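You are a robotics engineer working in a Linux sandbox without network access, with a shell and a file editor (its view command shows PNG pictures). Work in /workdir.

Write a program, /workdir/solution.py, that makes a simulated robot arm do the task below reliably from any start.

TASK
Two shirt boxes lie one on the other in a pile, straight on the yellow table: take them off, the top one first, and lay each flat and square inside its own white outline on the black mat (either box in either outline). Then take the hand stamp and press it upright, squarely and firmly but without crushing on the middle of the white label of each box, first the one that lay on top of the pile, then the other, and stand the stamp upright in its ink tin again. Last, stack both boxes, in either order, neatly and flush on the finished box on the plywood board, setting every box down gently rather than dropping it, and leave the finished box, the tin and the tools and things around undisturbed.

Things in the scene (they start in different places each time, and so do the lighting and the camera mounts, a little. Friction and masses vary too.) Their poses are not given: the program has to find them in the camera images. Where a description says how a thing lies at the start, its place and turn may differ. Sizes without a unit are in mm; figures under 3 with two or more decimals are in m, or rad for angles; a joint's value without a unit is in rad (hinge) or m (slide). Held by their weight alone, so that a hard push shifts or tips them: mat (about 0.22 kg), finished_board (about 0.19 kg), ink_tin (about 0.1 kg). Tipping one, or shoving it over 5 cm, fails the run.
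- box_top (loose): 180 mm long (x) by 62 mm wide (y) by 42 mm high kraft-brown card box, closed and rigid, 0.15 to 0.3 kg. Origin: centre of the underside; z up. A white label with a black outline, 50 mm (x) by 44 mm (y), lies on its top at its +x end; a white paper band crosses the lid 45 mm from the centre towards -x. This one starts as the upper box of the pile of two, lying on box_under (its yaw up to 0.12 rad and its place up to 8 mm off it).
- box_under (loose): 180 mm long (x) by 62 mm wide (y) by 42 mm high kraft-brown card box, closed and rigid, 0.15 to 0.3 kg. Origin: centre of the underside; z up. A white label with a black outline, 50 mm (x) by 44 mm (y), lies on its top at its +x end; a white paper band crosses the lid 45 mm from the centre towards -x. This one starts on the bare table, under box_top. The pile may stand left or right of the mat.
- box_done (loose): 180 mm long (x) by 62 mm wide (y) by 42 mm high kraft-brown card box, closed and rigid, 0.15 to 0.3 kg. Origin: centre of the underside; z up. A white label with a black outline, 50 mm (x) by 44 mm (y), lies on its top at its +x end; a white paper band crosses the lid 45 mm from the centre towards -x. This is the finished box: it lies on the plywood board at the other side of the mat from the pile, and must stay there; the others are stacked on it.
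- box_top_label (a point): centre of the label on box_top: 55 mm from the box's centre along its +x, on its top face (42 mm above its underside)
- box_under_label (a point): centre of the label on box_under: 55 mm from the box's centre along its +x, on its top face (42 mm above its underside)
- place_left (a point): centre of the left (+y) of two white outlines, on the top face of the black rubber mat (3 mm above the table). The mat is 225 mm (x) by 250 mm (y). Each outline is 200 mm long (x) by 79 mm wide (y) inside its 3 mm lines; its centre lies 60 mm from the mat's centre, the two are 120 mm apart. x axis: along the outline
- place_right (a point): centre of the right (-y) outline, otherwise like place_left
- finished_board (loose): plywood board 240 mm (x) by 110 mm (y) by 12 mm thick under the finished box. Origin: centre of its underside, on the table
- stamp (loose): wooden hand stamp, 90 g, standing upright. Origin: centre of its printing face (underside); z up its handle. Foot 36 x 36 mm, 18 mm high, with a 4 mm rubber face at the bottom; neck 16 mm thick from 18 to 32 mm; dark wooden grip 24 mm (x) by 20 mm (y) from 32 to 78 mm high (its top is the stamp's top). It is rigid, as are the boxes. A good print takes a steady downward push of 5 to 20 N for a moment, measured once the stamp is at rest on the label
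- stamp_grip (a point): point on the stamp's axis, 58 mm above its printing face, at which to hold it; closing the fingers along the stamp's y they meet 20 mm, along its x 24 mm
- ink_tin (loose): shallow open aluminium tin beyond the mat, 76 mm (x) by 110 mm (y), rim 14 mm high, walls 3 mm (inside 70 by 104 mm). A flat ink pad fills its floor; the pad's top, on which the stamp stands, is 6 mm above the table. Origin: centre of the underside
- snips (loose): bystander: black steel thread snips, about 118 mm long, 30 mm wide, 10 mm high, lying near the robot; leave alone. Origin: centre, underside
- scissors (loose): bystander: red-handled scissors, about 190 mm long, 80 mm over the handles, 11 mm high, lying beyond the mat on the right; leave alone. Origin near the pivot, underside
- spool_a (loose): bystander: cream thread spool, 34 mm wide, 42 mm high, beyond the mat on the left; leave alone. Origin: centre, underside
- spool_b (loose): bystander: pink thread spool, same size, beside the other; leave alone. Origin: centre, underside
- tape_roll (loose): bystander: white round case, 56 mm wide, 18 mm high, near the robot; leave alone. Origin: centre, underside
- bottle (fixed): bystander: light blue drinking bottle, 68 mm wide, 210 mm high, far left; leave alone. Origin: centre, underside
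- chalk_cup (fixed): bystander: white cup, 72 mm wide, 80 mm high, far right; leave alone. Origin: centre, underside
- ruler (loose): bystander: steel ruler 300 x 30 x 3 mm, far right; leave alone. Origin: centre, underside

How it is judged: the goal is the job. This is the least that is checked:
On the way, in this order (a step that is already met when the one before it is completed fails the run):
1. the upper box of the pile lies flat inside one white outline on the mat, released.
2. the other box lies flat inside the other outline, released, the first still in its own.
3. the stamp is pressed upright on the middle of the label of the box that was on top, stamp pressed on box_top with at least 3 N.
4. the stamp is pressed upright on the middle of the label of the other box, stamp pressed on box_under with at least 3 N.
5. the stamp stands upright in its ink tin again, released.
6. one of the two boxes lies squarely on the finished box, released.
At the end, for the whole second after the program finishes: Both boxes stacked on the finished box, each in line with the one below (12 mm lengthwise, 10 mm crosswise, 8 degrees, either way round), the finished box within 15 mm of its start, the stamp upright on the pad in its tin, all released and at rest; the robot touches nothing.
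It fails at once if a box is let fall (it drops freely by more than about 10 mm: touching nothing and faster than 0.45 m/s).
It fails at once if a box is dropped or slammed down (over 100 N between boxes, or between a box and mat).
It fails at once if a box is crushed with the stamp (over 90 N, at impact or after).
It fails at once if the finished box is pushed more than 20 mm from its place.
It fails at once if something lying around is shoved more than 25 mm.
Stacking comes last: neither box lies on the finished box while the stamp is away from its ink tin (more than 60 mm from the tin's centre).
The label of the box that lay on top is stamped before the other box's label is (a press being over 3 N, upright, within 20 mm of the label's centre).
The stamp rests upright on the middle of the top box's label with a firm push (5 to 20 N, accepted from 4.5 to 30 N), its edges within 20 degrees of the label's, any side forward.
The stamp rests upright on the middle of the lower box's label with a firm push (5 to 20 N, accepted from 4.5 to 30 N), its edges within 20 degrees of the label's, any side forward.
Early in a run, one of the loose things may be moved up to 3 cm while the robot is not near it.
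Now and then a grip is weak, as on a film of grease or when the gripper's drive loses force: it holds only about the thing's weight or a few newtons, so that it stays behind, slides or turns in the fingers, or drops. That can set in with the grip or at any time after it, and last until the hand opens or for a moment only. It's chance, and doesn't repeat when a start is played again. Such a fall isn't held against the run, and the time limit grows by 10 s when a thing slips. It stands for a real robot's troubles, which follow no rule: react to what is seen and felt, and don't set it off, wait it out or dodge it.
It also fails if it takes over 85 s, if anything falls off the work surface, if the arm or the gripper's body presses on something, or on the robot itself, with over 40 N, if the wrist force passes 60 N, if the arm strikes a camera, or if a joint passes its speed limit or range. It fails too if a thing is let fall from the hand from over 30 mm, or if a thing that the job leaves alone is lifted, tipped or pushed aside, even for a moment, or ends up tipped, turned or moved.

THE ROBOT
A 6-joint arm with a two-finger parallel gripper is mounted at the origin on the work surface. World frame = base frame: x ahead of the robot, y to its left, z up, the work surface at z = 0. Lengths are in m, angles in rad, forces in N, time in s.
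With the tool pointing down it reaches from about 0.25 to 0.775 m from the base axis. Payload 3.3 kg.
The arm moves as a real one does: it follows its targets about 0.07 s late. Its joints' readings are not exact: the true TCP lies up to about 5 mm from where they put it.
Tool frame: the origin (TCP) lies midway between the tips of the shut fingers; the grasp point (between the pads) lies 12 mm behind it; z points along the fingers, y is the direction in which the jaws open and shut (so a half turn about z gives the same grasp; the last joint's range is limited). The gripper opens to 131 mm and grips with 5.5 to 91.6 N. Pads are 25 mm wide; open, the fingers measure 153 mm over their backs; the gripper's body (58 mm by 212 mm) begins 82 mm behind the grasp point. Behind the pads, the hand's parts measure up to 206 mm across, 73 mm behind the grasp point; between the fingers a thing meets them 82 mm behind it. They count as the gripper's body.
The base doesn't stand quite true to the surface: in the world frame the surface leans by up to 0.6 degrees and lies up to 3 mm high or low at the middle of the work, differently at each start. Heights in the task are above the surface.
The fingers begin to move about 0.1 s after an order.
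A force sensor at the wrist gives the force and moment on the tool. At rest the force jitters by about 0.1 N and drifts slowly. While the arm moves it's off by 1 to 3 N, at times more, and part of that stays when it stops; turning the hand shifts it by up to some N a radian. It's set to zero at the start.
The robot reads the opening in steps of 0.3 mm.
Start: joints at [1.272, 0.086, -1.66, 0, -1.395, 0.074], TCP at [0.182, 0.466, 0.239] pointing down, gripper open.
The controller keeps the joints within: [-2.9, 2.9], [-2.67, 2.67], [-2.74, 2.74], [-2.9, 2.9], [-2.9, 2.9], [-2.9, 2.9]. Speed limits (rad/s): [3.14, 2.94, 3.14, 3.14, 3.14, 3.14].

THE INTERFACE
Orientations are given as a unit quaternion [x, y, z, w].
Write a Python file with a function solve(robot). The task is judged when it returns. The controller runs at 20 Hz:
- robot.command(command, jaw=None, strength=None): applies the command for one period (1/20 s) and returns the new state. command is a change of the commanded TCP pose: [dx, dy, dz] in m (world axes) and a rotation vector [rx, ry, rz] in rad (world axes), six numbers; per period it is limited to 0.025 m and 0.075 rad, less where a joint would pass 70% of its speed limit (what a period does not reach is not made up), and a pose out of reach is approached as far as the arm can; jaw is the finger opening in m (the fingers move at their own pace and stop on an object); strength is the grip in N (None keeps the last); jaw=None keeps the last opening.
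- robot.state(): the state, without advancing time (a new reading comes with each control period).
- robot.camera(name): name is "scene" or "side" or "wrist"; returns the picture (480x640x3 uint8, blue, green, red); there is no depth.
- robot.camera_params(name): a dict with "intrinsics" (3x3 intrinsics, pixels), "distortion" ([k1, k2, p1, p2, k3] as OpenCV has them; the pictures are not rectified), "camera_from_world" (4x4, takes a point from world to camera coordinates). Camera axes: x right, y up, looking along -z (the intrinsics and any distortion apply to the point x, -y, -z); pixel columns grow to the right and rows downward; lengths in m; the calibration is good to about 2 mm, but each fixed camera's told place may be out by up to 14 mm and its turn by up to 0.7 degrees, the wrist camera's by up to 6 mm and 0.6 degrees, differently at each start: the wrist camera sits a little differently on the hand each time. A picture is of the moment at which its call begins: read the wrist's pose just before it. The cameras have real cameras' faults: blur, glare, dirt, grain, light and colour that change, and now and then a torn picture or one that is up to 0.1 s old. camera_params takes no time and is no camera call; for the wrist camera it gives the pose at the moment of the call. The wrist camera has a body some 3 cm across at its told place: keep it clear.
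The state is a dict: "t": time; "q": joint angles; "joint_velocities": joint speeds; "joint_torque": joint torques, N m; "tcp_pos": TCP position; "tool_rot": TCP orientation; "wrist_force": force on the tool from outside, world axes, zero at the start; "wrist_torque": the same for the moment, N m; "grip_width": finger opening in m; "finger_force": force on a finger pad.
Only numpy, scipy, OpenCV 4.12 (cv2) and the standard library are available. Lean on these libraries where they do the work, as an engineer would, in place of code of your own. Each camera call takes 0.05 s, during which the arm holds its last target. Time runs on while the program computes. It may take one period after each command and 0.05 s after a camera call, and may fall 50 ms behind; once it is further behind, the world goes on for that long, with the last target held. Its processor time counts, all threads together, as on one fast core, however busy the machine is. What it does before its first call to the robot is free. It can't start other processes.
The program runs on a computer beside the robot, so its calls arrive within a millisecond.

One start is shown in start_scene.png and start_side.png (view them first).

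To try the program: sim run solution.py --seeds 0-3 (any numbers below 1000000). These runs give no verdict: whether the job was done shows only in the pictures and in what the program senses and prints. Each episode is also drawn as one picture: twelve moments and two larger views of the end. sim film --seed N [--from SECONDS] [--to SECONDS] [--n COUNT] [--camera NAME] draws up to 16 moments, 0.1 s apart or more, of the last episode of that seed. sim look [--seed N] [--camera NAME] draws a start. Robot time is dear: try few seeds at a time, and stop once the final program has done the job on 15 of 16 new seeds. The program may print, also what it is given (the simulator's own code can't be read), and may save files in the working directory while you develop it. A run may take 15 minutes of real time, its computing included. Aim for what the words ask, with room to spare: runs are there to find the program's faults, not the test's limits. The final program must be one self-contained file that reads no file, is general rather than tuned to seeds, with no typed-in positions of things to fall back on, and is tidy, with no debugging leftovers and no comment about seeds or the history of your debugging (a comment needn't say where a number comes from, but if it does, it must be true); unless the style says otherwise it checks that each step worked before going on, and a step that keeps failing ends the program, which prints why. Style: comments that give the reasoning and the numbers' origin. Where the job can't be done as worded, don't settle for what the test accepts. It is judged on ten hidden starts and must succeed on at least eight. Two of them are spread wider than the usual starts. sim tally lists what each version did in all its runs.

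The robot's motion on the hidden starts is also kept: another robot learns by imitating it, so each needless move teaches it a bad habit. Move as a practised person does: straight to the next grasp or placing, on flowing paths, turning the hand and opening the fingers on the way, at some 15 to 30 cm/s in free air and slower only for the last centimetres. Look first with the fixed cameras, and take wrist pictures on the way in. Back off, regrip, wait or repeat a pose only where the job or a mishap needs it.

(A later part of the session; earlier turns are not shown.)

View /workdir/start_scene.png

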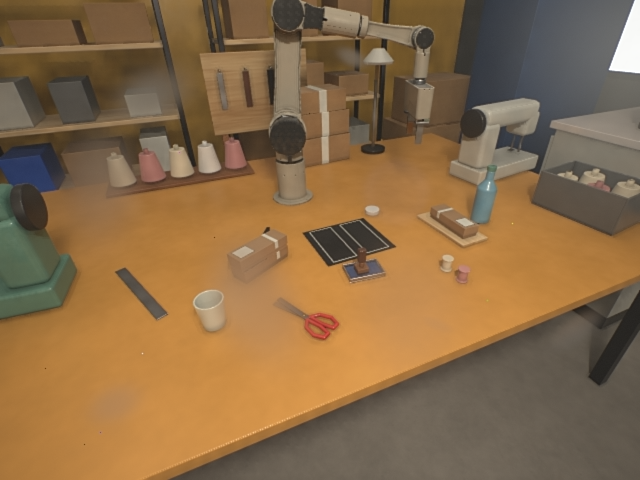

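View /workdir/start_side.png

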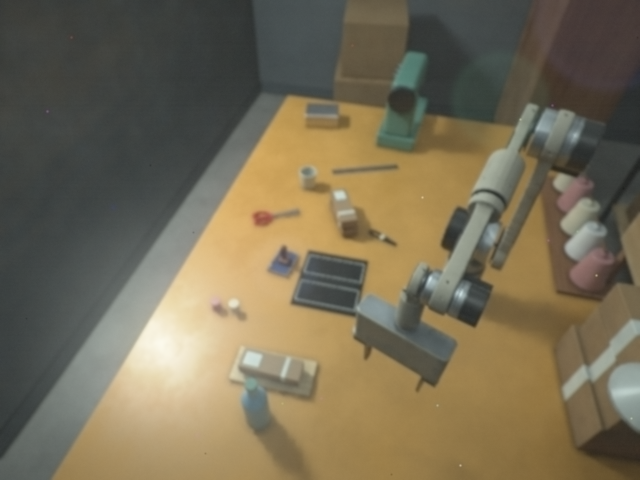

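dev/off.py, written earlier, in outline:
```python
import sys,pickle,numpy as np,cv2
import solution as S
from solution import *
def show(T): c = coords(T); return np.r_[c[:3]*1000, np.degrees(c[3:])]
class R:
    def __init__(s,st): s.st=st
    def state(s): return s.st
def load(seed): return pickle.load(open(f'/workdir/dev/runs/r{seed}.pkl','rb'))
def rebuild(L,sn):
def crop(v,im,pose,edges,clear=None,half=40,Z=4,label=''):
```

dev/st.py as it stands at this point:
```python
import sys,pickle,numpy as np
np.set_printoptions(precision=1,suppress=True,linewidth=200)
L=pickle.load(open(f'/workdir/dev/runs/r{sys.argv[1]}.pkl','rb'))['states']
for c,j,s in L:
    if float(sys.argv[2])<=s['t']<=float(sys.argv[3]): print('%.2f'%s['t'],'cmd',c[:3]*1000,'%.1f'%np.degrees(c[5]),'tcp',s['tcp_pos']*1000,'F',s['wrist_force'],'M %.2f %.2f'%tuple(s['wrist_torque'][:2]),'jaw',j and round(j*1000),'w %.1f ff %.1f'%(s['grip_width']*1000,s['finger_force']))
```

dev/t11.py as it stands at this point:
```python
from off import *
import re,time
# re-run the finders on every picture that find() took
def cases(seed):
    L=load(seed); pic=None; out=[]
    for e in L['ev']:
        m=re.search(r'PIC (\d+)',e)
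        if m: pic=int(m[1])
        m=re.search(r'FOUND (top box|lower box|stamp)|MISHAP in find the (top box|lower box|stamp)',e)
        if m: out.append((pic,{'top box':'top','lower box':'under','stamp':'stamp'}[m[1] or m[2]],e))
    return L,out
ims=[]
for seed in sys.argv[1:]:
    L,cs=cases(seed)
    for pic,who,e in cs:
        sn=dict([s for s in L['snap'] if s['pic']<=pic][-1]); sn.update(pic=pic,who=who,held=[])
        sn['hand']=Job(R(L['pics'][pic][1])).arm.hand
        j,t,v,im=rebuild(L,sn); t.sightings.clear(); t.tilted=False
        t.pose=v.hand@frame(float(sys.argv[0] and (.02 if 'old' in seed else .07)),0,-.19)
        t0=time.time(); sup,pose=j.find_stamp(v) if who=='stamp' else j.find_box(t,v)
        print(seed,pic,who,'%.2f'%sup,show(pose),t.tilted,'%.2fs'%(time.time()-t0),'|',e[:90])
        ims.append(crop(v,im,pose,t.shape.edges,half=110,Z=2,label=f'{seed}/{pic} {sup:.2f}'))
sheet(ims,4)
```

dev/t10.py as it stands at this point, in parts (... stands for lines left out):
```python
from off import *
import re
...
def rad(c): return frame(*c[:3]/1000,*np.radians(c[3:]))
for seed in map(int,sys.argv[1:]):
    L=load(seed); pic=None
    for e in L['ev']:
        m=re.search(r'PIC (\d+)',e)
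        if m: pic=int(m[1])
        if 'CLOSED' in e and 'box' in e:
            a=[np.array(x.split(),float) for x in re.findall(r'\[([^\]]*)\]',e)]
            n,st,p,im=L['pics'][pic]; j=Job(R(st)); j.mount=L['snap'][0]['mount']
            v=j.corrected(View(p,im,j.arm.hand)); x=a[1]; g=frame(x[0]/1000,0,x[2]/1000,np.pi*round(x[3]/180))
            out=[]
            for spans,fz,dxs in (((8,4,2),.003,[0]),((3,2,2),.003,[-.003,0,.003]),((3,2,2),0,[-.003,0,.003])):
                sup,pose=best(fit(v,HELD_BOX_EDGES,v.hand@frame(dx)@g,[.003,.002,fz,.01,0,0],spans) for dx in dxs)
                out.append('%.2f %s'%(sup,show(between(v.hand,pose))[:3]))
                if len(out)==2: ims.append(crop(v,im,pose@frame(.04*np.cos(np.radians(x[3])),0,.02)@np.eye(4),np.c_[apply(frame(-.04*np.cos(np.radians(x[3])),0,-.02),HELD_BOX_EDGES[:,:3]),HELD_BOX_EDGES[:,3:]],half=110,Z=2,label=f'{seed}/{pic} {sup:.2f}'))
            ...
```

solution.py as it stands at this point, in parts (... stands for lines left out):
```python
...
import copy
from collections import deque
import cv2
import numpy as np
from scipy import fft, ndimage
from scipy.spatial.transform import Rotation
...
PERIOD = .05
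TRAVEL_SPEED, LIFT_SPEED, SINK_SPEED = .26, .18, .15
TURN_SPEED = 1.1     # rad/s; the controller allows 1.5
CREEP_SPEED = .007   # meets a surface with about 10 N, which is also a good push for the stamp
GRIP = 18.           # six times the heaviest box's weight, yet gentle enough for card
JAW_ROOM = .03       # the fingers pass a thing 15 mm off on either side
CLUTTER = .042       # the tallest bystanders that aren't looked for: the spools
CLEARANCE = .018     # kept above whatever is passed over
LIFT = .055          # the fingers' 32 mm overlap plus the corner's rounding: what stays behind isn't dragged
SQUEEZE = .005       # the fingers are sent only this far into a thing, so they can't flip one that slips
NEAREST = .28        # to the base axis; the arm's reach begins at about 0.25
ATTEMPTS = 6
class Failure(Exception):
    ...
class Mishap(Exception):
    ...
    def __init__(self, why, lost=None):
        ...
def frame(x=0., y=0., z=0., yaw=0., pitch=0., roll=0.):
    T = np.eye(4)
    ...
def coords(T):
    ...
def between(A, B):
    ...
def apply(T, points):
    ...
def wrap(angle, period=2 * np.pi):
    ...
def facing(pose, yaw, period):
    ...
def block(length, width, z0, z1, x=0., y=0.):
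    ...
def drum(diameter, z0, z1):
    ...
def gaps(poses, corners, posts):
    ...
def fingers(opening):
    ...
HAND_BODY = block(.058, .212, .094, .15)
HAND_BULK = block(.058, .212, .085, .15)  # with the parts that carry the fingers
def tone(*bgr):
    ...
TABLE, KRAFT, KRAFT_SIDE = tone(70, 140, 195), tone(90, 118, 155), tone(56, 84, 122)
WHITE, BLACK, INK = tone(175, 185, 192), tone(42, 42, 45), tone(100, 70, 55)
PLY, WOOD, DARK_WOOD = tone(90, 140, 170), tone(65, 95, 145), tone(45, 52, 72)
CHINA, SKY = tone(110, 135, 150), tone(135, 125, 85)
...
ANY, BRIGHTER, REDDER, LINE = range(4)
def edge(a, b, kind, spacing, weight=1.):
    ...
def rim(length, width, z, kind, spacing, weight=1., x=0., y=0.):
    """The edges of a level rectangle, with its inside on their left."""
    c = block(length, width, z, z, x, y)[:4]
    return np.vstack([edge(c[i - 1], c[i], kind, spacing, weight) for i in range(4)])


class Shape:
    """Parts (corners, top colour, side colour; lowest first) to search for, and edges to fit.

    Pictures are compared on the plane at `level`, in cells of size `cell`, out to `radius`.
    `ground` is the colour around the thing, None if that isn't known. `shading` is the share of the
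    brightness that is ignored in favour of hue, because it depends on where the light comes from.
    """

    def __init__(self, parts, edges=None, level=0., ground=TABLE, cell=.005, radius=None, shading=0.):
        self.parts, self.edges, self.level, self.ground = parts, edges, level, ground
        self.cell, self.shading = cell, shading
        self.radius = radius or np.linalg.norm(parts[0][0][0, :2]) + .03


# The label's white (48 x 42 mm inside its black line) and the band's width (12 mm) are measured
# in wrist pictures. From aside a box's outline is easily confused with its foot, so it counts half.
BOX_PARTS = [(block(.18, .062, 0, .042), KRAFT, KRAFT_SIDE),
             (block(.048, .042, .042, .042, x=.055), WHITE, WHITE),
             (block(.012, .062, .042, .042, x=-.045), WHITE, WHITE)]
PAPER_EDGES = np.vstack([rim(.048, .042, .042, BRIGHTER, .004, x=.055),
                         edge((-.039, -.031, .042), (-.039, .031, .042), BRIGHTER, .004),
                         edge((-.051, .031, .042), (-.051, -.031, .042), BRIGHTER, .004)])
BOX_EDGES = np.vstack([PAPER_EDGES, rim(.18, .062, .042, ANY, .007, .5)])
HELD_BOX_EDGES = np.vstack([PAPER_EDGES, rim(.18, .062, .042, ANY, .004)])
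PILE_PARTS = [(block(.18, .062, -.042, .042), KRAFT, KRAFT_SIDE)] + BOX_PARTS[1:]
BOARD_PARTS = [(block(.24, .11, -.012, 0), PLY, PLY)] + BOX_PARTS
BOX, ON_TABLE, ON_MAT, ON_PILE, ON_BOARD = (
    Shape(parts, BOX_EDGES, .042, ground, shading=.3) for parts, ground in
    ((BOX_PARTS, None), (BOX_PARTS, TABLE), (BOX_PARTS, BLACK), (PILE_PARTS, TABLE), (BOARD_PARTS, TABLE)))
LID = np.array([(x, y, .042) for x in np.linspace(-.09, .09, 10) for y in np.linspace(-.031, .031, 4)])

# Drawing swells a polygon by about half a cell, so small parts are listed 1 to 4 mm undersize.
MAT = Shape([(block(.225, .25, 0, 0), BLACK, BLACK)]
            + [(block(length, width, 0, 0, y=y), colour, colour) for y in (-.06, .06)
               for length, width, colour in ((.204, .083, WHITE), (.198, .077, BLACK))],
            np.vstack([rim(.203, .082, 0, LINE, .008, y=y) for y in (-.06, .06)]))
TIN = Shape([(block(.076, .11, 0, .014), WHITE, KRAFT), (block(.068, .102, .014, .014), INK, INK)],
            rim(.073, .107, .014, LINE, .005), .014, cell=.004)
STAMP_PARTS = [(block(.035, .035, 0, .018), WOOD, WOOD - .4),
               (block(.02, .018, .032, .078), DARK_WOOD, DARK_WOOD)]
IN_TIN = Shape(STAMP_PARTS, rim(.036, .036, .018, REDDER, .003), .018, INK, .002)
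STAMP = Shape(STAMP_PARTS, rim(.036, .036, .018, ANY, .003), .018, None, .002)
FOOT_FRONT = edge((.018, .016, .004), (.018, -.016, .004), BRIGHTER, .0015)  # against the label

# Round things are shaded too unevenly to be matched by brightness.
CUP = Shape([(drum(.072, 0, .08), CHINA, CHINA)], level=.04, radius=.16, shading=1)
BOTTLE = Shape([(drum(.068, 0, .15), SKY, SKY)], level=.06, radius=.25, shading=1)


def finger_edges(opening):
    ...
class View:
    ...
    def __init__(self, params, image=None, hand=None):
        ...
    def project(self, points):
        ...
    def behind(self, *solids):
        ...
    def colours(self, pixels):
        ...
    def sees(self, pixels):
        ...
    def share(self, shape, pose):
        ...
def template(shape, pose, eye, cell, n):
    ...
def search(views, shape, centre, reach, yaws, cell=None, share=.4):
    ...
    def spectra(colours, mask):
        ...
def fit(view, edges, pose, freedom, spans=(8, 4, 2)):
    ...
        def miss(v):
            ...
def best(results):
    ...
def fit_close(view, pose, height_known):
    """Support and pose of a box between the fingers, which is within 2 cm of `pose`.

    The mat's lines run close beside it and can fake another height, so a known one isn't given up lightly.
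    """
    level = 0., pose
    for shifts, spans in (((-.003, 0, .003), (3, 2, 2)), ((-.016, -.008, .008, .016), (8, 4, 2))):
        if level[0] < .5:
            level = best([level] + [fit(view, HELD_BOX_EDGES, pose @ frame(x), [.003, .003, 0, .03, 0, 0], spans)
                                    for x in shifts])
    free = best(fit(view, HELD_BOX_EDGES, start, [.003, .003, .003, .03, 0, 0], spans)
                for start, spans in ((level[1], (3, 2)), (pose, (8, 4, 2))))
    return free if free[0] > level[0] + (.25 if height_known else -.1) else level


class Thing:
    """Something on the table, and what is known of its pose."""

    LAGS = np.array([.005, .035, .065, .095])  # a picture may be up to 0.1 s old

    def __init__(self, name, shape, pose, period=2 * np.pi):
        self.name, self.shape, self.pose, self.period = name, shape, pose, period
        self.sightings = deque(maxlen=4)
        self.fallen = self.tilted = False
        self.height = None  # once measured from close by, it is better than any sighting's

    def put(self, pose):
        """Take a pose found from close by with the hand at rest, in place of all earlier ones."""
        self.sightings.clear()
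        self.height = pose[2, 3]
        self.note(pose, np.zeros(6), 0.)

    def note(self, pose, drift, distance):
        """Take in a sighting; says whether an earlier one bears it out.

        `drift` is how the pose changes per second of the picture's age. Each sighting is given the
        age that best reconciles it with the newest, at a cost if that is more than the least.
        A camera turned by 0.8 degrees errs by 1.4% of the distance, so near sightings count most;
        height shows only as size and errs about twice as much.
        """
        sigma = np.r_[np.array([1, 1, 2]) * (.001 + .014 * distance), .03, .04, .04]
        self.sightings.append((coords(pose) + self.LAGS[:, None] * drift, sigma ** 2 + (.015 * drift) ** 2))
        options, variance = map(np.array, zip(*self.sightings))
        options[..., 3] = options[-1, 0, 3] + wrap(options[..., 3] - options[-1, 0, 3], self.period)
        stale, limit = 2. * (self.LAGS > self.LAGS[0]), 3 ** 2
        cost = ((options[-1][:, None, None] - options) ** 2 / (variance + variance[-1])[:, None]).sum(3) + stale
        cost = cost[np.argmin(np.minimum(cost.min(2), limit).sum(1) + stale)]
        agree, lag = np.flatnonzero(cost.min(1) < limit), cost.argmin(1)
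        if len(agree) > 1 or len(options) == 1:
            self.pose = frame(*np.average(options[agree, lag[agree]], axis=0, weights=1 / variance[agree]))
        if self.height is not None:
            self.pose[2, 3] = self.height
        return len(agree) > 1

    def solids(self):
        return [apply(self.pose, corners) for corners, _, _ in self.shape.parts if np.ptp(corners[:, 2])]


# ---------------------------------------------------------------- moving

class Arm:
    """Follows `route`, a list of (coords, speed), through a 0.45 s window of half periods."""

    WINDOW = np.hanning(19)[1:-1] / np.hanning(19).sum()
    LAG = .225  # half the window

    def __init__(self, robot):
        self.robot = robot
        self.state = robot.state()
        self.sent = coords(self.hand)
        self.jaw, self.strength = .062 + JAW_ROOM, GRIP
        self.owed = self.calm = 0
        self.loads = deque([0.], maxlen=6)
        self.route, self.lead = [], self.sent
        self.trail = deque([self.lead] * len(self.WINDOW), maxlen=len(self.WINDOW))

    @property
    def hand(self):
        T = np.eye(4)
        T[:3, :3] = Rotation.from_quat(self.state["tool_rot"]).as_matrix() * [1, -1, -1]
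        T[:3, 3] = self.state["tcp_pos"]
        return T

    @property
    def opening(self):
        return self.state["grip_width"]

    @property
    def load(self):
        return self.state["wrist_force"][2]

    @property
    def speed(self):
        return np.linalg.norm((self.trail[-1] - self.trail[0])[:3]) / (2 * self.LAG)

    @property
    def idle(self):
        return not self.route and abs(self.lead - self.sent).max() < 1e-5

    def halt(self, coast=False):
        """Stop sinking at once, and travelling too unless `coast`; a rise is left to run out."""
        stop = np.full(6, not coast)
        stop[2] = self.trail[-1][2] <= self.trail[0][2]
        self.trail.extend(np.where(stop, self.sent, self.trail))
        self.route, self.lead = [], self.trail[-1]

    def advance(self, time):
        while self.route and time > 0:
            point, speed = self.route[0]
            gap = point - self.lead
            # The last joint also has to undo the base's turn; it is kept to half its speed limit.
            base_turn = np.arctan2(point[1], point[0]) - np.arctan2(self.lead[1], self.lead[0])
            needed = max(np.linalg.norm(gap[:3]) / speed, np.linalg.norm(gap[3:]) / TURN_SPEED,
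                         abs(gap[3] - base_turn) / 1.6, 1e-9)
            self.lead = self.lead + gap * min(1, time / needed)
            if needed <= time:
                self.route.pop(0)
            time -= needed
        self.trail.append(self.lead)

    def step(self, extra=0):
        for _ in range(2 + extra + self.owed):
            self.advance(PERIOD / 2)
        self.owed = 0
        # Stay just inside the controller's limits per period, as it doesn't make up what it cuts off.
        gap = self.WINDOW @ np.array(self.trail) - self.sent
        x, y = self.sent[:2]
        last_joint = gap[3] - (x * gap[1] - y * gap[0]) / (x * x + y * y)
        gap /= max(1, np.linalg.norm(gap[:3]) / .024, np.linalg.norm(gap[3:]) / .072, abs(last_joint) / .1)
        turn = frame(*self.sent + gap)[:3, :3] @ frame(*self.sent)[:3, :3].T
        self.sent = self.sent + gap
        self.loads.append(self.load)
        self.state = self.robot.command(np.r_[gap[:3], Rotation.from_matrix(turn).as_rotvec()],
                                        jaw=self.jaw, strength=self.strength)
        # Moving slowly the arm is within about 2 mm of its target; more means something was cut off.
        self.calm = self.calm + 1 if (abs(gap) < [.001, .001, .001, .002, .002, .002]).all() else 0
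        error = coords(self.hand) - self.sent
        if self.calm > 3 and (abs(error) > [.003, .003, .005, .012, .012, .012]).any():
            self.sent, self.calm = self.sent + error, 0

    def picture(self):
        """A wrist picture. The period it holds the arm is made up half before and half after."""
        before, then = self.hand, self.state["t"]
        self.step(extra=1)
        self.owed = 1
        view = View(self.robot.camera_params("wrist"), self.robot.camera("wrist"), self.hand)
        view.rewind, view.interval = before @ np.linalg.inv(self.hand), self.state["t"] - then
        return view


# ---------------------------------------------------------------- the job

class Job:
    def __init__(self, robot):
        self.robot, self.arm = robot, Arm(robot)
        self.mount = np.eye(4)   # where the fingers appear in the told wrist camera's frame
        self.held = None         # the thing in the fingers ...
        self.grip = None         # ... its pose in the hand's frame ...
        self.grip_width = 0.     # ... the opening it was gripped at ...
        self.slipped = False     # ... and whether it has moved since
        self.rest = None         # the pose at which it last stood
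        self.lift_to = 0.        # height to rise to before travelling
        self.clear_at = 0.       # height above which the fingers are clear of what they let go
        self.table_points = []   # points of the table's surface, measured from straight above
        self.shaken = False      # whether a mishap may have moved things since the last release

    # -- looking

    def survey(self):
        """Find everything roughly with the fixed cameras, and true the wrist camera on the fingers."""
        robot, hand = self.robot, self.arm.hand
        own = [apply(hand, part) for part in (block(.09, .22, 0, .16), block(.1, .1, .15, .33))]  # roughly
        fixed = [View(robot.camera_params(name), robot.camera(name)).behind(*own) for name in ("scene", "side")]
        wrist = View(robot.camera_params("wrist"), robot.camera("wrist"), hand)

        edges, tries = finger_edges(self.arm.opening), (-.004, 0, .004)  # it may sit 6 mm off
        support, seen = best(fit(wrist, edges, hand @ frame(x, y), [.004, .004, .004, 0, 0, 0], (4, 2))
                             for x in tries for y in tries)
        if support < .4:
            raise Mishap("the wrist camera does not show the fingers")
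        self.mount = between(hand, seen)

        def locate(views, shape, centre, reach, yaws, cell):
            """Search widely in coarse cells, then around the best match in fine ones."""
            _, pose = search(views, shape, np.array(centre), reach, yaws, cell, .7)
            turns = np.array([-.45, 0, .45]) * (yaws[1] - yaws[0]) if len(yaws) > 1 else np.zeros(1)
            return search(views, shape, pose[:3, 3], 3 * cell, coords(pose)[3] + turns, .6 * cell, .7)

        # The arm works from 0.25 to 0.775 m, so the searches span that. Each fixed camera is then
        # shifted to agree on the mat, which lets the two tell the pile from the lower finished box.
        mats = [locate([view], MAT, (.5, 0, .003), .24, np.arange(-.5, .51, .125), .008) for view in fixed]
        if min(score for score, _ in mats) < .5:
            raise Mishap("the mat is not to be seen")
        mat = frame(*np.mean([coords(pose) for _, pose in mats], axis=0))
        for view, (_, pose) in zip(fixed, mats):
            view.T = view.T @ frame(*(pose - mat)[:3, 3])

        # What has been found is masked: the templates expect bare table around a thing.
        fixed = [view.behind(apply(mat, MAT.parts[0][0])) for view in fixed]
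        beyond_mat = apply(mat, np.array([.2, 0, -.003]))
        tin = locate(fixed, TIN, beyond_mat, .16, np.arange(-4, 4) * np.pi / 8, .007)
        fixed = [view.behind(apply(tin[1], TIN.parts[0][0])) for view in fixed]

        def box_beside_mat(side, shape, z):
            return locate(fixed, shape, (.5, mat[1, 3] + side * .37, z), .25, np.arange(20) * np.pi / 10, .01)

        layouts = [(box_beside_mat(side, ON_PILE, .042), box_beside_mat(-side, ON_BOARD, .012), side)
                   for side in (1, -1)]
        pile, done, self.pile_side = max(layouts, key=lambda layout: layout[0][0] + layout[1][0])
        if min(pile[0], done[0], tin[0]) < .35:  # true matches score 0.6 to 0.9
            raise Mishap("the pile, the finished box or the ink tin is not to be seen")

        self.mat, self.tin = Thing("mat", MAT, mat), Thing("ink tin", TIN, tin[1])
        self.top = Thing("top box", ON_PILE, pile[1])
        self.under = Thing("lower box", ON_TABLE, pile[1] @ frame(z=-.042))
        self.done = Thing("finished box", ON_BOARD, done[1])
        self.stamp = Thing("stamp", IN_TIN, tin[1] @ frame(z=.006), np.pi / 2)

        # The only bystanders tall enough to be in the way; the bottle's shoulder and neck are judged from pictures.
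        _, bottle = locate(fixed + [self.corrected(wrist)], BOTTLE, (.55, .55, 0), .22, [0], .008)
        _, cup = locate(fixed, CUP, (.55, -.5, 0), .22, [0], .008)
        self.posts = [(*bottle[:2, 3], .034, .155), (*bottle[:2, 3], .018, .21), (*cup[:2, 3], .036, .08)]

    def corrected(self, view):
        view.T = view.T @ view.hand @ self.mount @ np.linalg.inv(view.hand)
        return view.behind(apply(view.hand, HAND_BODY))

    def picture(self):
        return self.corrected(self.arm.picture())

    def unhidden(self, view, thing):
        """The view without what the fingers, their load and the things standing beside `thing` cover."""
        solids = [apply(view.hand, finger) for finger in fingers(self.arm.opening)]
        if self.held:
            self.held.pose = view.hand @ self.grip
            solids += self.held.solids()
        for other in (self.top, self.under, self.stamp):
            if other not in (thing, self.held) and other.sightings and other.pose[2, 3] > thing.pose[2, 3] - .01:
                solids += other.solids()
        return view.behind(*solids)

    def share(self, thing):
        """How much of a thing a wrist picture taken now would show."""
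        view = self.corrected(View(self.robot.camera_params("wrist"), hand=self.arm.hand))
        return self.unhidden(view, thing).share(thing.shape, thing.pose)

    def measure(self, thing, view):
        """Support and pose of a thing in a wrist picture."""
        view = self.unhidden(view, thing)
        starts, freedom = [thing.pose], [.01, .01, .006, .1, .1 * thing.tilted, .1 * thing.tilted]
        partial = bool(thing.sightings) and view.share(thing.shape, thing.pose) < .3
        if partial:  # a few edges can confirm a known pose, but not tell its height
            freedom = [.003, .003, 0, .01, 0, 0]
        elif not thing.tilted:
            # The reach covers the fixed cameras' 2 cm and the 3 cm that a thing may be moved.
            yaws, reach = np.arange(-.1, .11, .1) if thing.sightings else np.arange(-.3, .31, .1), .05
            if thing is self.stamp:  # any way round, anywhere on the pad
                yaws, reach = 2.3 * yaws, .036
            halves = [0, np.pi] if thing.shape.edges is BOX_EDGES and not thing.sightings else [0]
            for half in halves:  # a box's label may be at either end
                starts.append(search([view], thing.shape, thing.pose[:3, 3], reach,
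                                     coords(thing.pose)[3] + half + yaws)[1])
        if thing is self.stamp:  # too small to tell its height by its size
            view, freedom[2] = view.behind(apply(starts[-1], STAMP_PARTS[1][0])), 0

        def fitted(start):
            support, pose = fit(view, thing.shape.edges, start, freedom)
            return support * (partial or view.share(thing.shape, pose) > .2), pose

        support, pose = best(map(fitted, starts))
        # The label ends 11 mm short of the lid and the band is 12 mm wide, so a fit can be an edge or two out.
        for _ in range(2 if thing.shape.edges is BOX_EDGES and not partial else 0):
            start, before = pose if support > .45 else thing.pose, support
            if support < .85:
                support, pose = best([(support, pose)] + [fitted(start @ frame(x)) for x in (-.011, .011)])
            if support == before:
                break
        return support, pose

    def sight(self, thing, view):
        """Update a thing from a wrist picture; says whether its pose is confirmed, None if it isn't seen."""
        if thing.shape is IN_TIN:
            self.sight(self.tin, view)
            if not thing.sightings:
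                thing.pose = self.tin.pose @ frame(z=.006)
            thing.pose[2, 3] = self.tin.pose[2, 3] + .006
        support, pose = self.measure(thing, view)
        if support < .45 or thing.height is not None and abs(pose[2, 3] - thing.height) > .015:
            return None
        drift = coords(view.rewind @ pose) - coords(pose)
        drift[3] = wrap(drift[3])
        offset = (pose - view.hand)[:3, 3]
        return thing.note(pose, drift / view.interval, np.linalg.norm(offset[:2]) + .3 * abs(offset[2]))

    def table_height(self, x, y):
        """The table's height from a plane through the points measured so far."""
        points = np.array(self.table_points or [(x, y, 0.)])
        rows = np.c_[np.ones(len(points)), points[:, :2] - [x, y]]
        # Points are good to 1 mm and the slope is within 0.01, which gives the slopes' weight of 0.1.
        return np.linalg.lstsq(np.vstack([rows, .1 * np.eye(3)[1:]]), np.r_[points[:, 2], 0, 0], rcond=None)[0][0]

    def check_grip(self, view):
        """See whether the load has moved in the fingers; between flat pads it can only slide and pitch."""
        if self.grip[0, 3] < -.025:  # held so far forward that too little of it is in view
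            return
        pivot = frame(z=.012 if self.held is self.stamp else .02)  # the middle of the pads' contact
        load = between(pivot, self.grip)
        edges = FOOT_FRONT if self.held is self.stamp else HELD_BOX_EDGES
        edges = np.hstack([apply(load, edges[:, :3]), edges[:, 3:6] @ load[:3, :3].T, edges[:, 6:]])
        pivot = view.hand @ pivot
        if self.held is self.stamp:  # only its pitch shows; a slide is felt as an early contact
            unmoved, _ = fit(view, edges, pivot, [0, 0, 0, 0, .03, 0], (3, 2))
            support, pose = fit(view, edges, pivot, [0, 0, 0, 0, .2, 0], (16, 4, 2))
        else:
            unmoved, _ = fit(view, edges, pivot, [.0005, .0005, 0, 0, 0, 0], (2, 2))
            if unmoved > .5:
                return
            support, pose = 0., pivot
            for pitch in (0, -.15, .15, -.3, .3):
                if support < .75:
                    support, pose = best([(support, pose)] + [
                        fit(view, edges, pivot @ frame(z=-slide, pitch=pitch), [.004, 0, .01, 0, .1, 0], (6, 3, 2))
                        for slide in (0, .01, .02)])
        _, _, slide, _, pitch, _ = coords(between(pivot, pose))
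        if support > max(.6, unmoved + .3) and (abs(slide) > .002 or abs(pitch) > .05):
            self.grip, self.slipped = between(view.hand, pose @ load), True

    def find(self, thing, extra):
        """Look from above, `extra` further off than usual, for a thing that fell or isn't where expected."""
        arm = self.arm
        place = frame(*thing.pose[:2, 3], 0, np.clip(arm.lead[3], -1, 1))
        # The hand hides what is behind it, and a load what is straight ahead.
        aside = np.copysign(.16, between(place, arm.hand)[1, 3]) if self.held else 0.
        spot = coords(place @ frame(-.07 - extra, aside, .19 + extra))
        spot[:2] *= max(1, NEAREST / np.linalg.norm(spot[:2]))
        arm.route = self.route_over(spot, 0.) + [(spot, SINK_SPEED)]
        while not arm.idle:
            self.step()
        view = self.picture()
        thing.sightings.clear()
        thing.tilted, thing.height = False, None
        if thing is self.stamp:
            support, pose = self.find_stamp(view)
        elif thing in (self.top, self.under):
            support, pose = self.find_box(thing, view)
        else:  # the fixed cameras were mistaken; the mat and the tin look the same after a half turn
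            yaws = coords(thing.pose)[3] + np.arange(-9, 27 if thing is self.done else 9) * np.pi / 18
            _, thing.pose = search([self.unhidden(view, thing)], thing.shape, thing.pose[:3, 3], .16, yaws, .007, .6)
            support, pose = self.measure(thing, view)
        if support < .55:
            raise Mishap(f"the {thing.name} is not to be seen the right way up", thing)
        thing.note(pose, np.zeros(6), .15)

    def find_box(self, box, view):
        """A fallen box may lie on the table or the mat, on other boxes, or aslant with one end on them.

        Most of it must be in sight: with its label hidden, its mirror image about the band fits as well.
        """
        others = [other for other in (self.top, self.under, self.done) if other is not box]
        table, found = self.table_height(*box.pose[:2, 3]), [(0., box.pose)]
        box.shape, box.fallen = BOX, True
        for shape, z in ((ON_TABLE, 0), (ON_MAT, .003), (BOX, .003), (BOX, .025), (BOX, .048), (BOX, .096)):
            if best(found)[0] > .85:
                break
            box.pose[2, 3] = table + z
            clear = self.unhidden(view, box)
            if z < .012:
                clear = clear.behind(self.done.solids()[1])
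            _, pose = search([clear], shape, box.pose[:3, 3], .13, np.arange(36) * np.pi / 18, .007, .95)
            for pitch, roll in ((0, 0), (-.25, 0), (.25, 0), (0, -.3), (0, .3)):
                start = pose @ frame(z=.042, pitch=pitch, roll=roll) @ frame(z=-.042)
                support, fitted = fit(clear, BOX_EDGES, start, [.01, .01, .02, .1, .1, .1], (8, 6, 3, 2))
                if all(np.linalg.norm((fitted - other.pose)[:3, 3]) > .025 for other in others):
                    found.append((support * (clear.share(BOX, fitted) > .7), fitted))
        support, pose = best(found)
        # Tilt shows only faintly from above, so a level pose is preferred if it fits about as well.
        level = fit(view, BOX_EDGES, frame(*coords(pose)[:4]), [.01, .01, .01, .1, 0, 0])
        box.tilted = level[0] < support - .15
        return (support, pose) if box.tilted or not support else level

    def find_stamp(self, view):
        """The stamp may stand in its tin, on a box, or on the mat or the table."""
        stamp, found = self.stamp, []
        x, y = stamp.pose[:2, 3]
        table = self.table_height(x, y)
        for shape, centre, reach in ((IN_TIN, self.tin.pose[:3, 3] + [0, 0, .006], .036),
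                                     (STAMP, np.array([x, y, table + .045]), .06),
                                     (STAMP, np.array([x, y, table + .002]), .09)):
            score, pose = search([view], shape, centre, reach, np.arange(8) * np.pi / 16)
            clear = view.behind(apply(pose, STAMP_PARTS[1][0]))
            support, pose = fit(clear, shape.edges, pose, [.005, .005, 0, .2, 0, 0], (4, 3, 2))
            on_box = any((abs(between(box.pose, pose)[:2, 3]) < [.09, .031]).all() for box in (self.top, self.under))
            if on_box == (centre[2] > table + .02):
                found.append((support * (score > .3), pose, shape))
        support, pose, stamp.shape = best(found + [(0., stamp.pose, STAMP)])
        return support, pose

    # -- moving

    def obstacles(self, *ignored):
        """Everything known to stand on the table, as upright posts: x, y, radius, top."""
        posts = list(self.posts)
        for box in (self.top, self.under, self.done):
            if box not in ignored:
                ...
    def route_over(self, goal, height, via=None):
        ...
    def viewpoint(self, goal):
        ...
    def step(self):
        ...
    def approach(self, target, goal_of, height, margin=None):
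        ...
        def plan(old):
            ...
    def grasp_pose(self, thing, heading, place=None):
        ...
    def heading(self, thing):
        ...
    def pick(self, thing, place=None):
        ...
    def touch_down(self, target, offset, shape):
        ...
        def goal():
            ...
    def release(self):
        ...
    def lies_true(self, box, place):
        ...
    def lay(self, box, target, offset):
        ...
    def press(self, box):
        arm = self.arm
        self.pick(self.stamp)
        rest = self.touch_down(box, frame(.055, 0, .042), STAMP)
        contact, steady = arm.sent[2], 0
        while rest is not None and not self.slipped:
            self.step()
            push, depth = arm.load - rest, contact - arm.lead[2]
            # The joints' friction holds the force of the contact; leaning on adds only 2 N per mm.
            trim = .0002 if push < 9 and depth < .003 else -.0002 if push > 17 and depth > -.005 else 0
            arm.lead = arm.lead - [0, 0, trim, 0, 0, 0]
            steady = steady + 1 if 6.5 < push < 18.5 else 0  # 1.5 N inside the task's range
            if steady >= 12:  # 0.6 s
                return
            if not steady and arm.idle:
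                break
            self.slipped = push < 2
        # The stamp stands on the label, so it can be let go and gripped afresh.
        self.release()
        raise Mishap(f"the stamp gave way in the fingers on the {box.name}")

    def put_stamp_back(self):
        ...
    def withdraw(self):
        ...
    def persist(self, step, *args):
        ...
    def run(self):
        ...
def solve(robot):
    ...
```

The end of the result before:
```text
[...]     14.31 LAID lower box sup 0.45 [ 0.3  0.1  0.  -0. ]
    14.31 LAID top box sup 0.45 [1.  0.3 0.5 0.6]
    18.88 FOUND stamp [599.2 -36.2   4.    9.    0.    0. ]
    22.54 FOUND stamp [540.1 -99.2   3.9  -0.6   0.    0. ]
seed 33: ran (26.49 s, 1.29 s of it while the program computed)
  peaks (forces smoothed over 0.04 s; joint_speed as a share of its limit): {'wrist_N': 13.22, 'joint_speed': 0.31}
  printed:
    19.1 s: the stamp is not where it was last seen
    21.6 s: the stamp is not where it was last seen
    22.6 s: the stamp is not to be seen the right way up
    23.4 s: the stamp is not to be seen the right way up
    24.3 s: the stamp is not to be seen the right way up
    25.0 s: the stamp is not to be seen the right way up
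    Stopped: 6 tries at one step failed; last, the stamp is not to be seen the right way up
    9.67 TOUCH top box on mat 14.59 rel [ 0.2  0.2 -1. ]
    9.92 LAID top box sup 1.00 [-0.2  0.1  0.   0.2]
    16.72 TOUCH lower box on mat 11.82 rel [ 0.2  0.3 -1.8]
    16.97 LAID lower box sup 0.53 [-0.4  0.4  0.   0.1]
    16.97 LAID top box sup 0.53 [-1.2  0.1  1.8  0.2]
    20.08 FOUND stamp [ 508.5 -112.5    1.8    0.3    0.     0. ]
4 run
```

```bash
cd /workdir/dev; for s in 30 31 32 33; do cp runs/r$s.pkl runs/rodd$s.pkl; done; python3 - <<'E'
from off import *
import re
ims=[]
for seed in (30,31,32,33):
    L=load(seed); k=0
    for e in L['ev']:
        m=re.search(r'PIC (\d+)',e)
        if m: pic=int(m[1])
        if ('FOUND stamp' in e or 'MISHAP in find' in e) and k<3:
            k+=1; im=L['pics'][pic][3][:340].copy(); cv2.putText(im,f'{seed}/{pic} '+e[:50],(5,20),0,.5,(255,255,255),1); ims.append(im)
sheet(ims,3)
E
awk '$1>20' runs/r31.txt | cut -c1-200; python3 st.py 31 22.1 22.6
```

View /workdir/dev/a.png

```text
    mat [456.   4.   3.   0.] 
    top box [ 496.  -326.    42.    98.1] 
    finished box [646.  258.   12.  -26.1] 
    ink tin [635.  46.   0.   0.] 
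 [[ 518.   593.2   34.   155. ]
 [ 518.   593.2   18.   210. ]
 [ 622.  -511.2   36.    80. ]] [ 3.7 -4.7  0.8  0.   0.  -0. ]
20.39 PIC 31 wrist
20.45 MISHAP in find the stamp is not to be seen the right way up
21.10 PIC 32 wrist
21.10 FOUND stamp [618.8   5.3   4.3  80.9   0.    0. ]
21.25 PIC 33 wrist
21.25   sight stamp None score 0.82 sup 0.00 [618.8   5.3   4.3  80.9   0.    0. ] -> [618.8   5.3   4.3  80.9] hand [505.2 -43.7 251.5  -0. ] v [-0.3 -0.1 -7. ]
21.45 PIC 34 wrist
21.45   sight stamp None score 0.82 sup 0.00 [618.8   5.3   4.3  80.9   0.    0. ] -> [618.8   5.3   4.3  80.9] hand [514.1 -41.1 236.2  -1.3] v [ 117.    40.3 -146.3]
21.65 PIC 35 wrist
21.65   sight stamp None score 0.78 sup 0.31 [622.8   8.2   4.3  89.1   0.    0. ] -> [618.8   5.3   4.3  80.9] hand [543.8 -28.2 198.   -3.7] v [ 192.5   79.2 -210.1]
21.85 PIC 36 wrist
21.85   sight stamp False score 0.57 sup 0.60 [623.    8.4   4.3  90.5   0.    0. ] -> [618.8   5.3   4.3  80.9] hand [575.2 -14.4 158.4  -6.2] v [ 191.1   76.8 -196.2]
22.05 PIC 37 wrist
22.05   sight stamp True score 0.59 sup 0.54 [623.5   9.    4.3  91.4   0.    0. ] -> [622.4   8.5   5.2  91. ] hand [604.4  -1.7 121.4  -8.4] v [ 154.6   63.2 -169.2]
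22.25 PIC 38 wrist
22.25   sight stamp True score 0.56 sup 0.62 [624.2   9.3   5.2  91.8  -0.    0. ] -> [623.4   8.8   5.2  91.2] hand [616.5   4.1 106.5  -7.5] v [39.5 18.5 -7.1]
22.10 cmd [ 2.8  1.3 -3.5] 0.2 tcp [613.1   2.2 108.8] F [ 0.9 -1.7 -1.9] M -0.01 -0.07 jaw 56 w 56.0 ff 0.0
22.15 cmd [ 0.9  0.6 -1.5] 1.1 tcp [614.5   3.2 106.9] F [ 0.3 -2.2 -1. ] M -0.03 -0.01 jaw 56 w 56.0 ff 0.0
22.20 cmd [ 1.1  0.9 -3.9] 2.9 tcp [616.5   4.1 106.5] F [ 0.1 -1.4  0.5] M -0.03 -0.01 jaw 56 w 56.0 ff 0.0
22.30 cmd [ 1.2  1.  -7.4] 3.2 tcp [619.2   5.5 104.8] F [-0.9 -2.8  1.2] M -0.05 0.06 jaw 56 w 56.0 ff 0.0
22.35 cmd [ 0.7  0.5 -6.6] 1.5 tcp [621.4   6.2 102.1] F [-0.3 -1.5  0.4] M -0.02 0.04 jaw 56 w 56.0 ff 0.0
22.40 cmd [ 0.5  0.3 -7.3] 0.8 tcp [624.    7.   97.2] F [ 1.2 -1.9  1.6] M -0.01 -0.05 jaw 56 w 56.0 ff 0.0
22.45 cmd [ 0.3  0.1 -7.5] 0.2 tcp [625.4   7.5  90.5] F [ 1.  -2.7  0.9] M -0.00 -0.05 jaw 56 w 56.0 ff 0.0
```

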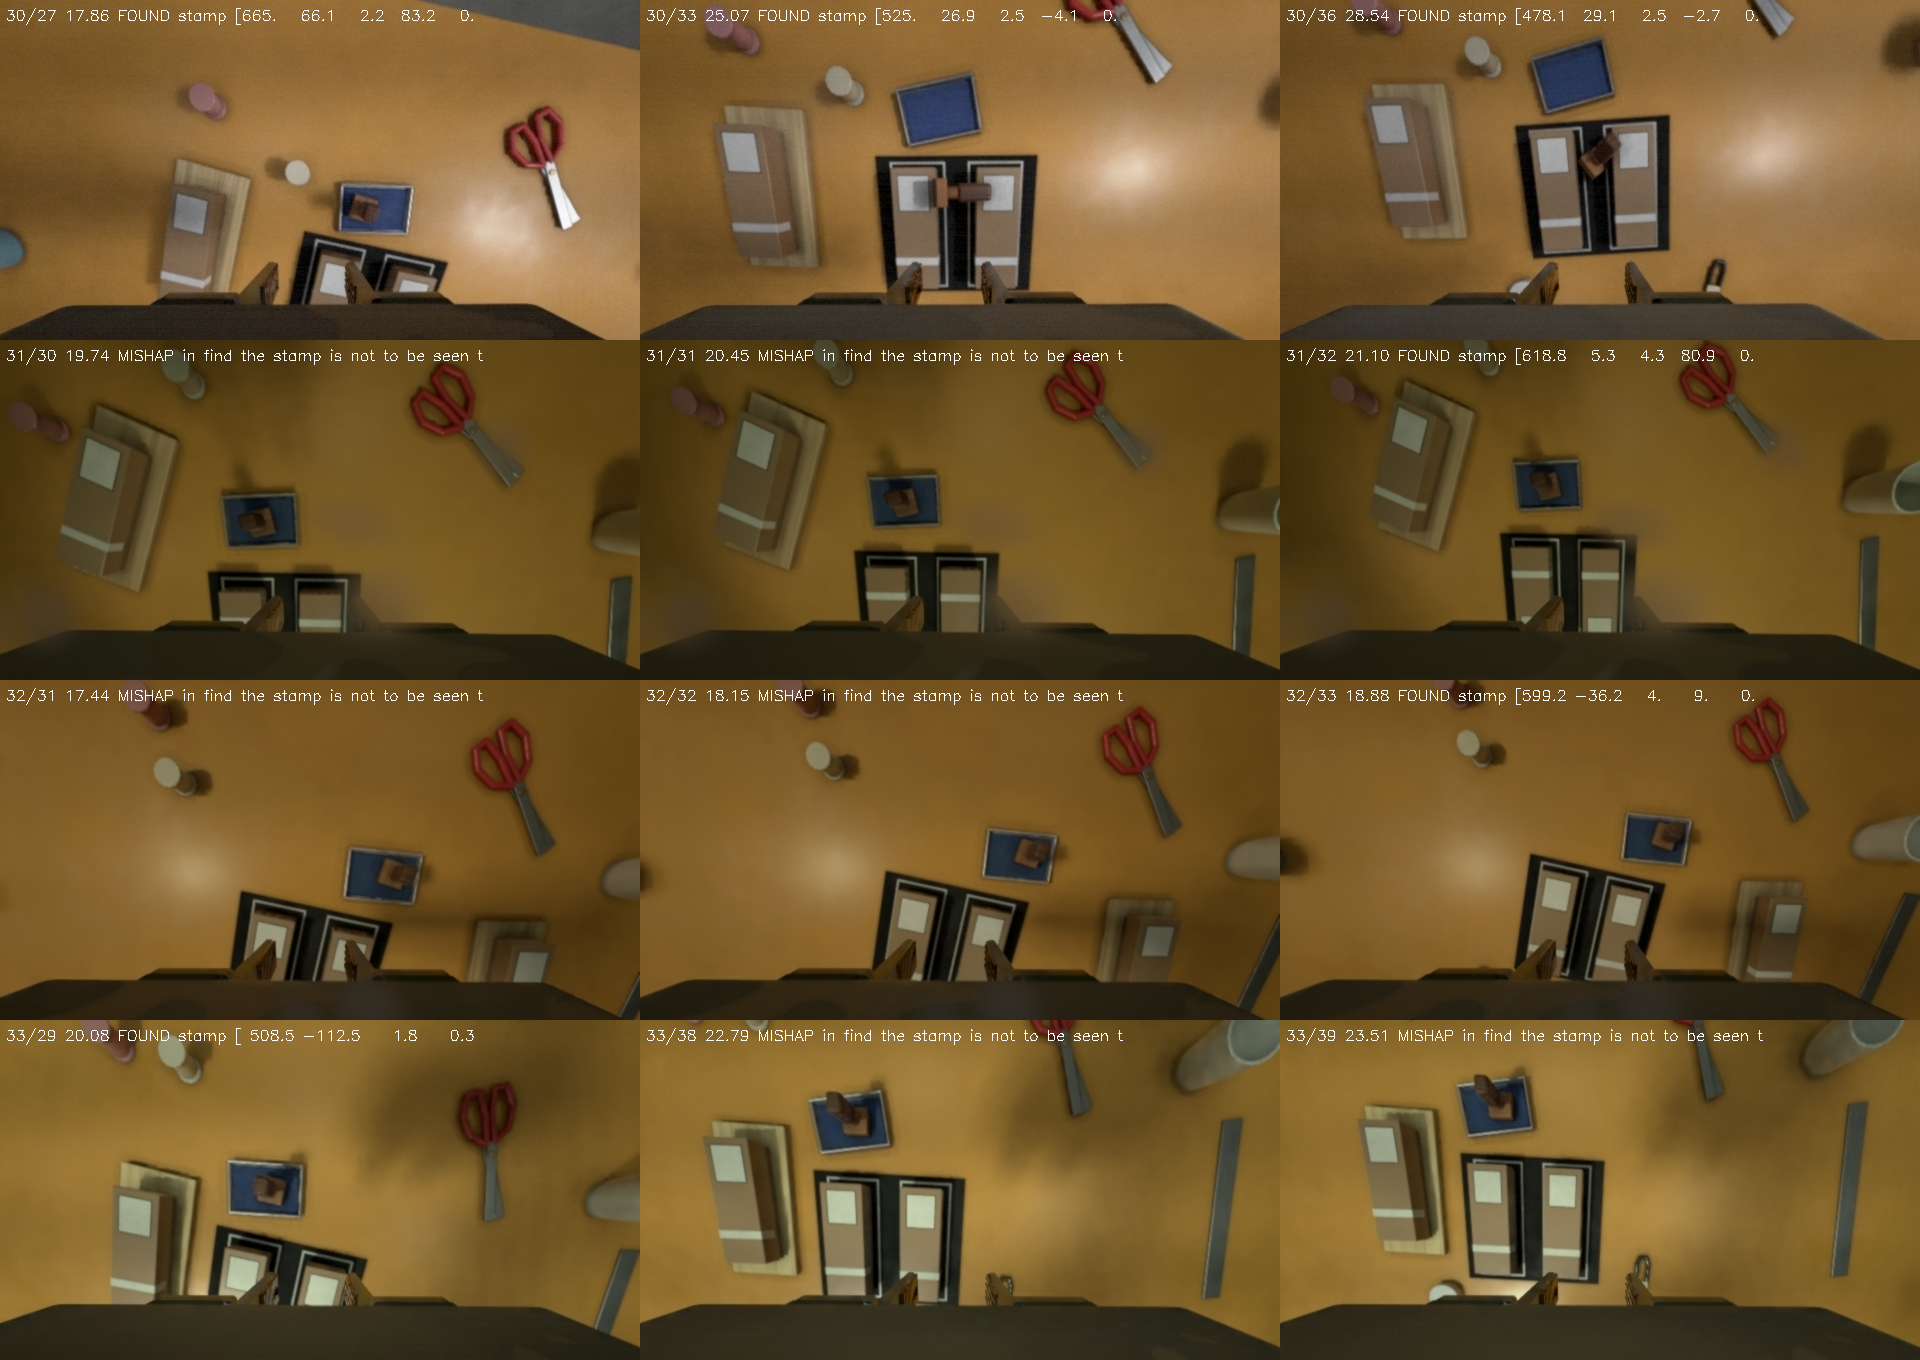

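```bash
cd /workdir && python3 - <<'E'
s=open('solution.py').read()
def rep(a,b,n=1):
    global s
    assert s.count(a)==n,(s.count(a),a)
    s=s.replace(a,b)
rep('''STAMP = Shape(STAMP_PARTS, rim(.036, .036, .018, ANY, .003), .018, None, .002)
''','''# Against a label, foot top and foot wall are both dark: the outline is taken halfway up, and clockwise.
ON_LABEL = Shape([(block(.047, .041, 0, 0), WHITE, WHITE)] + STAMP_PARTS,
                 rim(-.036, .036, .01, BRIGHTER, .003), .018, KRAFT, .002)
''')
rep("frame(.055, 0, .042), STAMP)","LABEL, ON_LABEL)")
rep("LID = np.array(","LABEL = frame(.055, 0, .042)\nLID = np.array(")
i=s.index("    def find_stamp"); j=s.index("    # -- moving")
s=s[:i]+'''    def find_stamp(self, view):
        """The stamp may stand in its tin or on a label; from any higher fall it would have toppled."""
        stamp, tin, found = self.stamp, self.tin, []
        if tin.height is None:  # the hand has not been there yet
            tin.sightings.clear()
            _, tin.pose = self.find_unmoved(tin, view)
        places = [(IN_TIN, tin.pose @ frame(z=.006))] + [(ON_LABEL, box.pose @ LABEL) for box in (self.top, self.under)]
        for stamp.shape, stamp.pose in places[:1 if tin.height is None else 3]:
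            found.append((*self.measure(stamp, view), stamp.shape))
        support, stamp.pose, stamp.shape = best(found)
        return support, stamp.pose

    def find_unmoved(self, thing, view):
        """For when the fixed cameras were mistaken. The mat and the tin look the same after a half turn."""
        yaws = coords(thing.pose)[3] + np.arange(-9, 27 if thing is self.done else 9) * np.pi / 18
        _, thing.pose = search([self.unhidden(view, thing)], thing.shape, thing.pose[:3, 3], .16, yaws, .006, .6)
        return self.measure(thing, view)

'''+s[j:]
i=s.index("        else:  # the fixed cameras were mistaken"); j=s.index("        if support < .55:")
s=s[:i]+'''        else:
            support, pose = self.find_unmoved(thing, view)
'''+s[j:]
rep('''            if steady >= 12:  # 0.6 s
''','''            if steady >= 12:  # 0.6 s
                self.lift_to = contact + LIFT
''')
open('solution.py','w').write(s)
E
cd dev; cat > t18.py <<'E'
from off import *
import re
S.STAMP=S.ON_LABEL
L=load(3); ims=[]
for sn in L['snap']:
    if sn['pic'] in (24,25):
        j,t,v,im=rebuild(L,sn); sup,pose=j.measure(t,v); print(sn['pic'],sup,show(pose),show(t.pose)); ims.append(crop(v,im,pose,t.shape.edges,half=45,Z=4))
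for seed in (30,31,32,33):
    L=load('odd%d'%seed); k=0
    for e in L['ev']:
        m=re.search(r'PIC (\d+)',e)
        if m: pic=int(m[1])
        if ('FOUND stamp' in e or 'MISHAP in find' in e) and k<3:
            k+=1
            sn=dict([s for s in L['snap'] if s['pic']<=pic][-1]); sn.update(pic=pic,who='stamp',held=[]); sn['hand']=Job(R(L['pics'][pic][1])).arm.hand
            j,t,v,im=rebuild(L,sn); t.sightings.clear()
            if seed==30 and k>1: j.tin.height=0
            sup,pose=j.find_stamp(v); print(seed,pic,'%.2f'%sup,show(pose)[:4],'tin',show(j.tin.pose)[:4],t.shape is IN_TIN)
            ims.append(crop(v,im,pose,t.shape.edges,half=45,Z=4,label=f'{seed}/{pic} {sup:.2f}'))
sheet(ims,5)
E
python3 t18.py
```

View /workdir/dev/a.png

```text
24 0.7058823529411765 [385.8  52.8  46.    1.2   0.    0. ] [383.3  49.7  46.    0.5   0.    0. ]
25 0.75 [385.5  52.8  46.    1.3   0.    0. ] [383.3  49.7  46.    0.5   0.    0. ]
30 27 1.00 [665.1  66.8   5.6  -6.9] tin [666.3  45.7  -0.4   8.6] True
30 33 0.50 [552.2  73.   45.3  -1.7] tin [680.1 140.8   0.   10.1] False
30 36 0.29 [548.3 -65.9  45.6 -20.4] tin [680.1 140.8   0.   10.1] False
31 30 1.00 [639.2  43.3  10.2  12.7] tin [641.8  46.    4.2   2.3] True
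31 31 1.00 [638.2  42.6  10.1  12.8] tin [641.6  45.6   4.1   2.2] True
31 32 0.92 [637.7  42.3   9.5  12.1] tin [641.4  45.3   3.5   2.2] True
32 31 0.86 [631.3 -84.5   6.9  -6.5] tin [624.5 -72.8   0.9   4.6] True
32 32 1.00 [631.2 -84.9   6.8  -6.3] tin [624.6 -72.8   0.8   4.7] True
32 33 1.00 [631.1 -85.1   6.5  -5.9] tin [624.7 -73.    0.5   4.5] True
33 29 1.00 [601.5  41.3   5.5  -2.5] tin [601.1  53.5  -0.5   6.6] True
33 38 0.80 [600.4  40.6   6.5  -2.1] tin [601.5  52.4   0.5   6.7] True
33 39 0.93 [600.2  40.2   6.9  -3.3] tin [601.3  52.2   0.9   6.6] True
```

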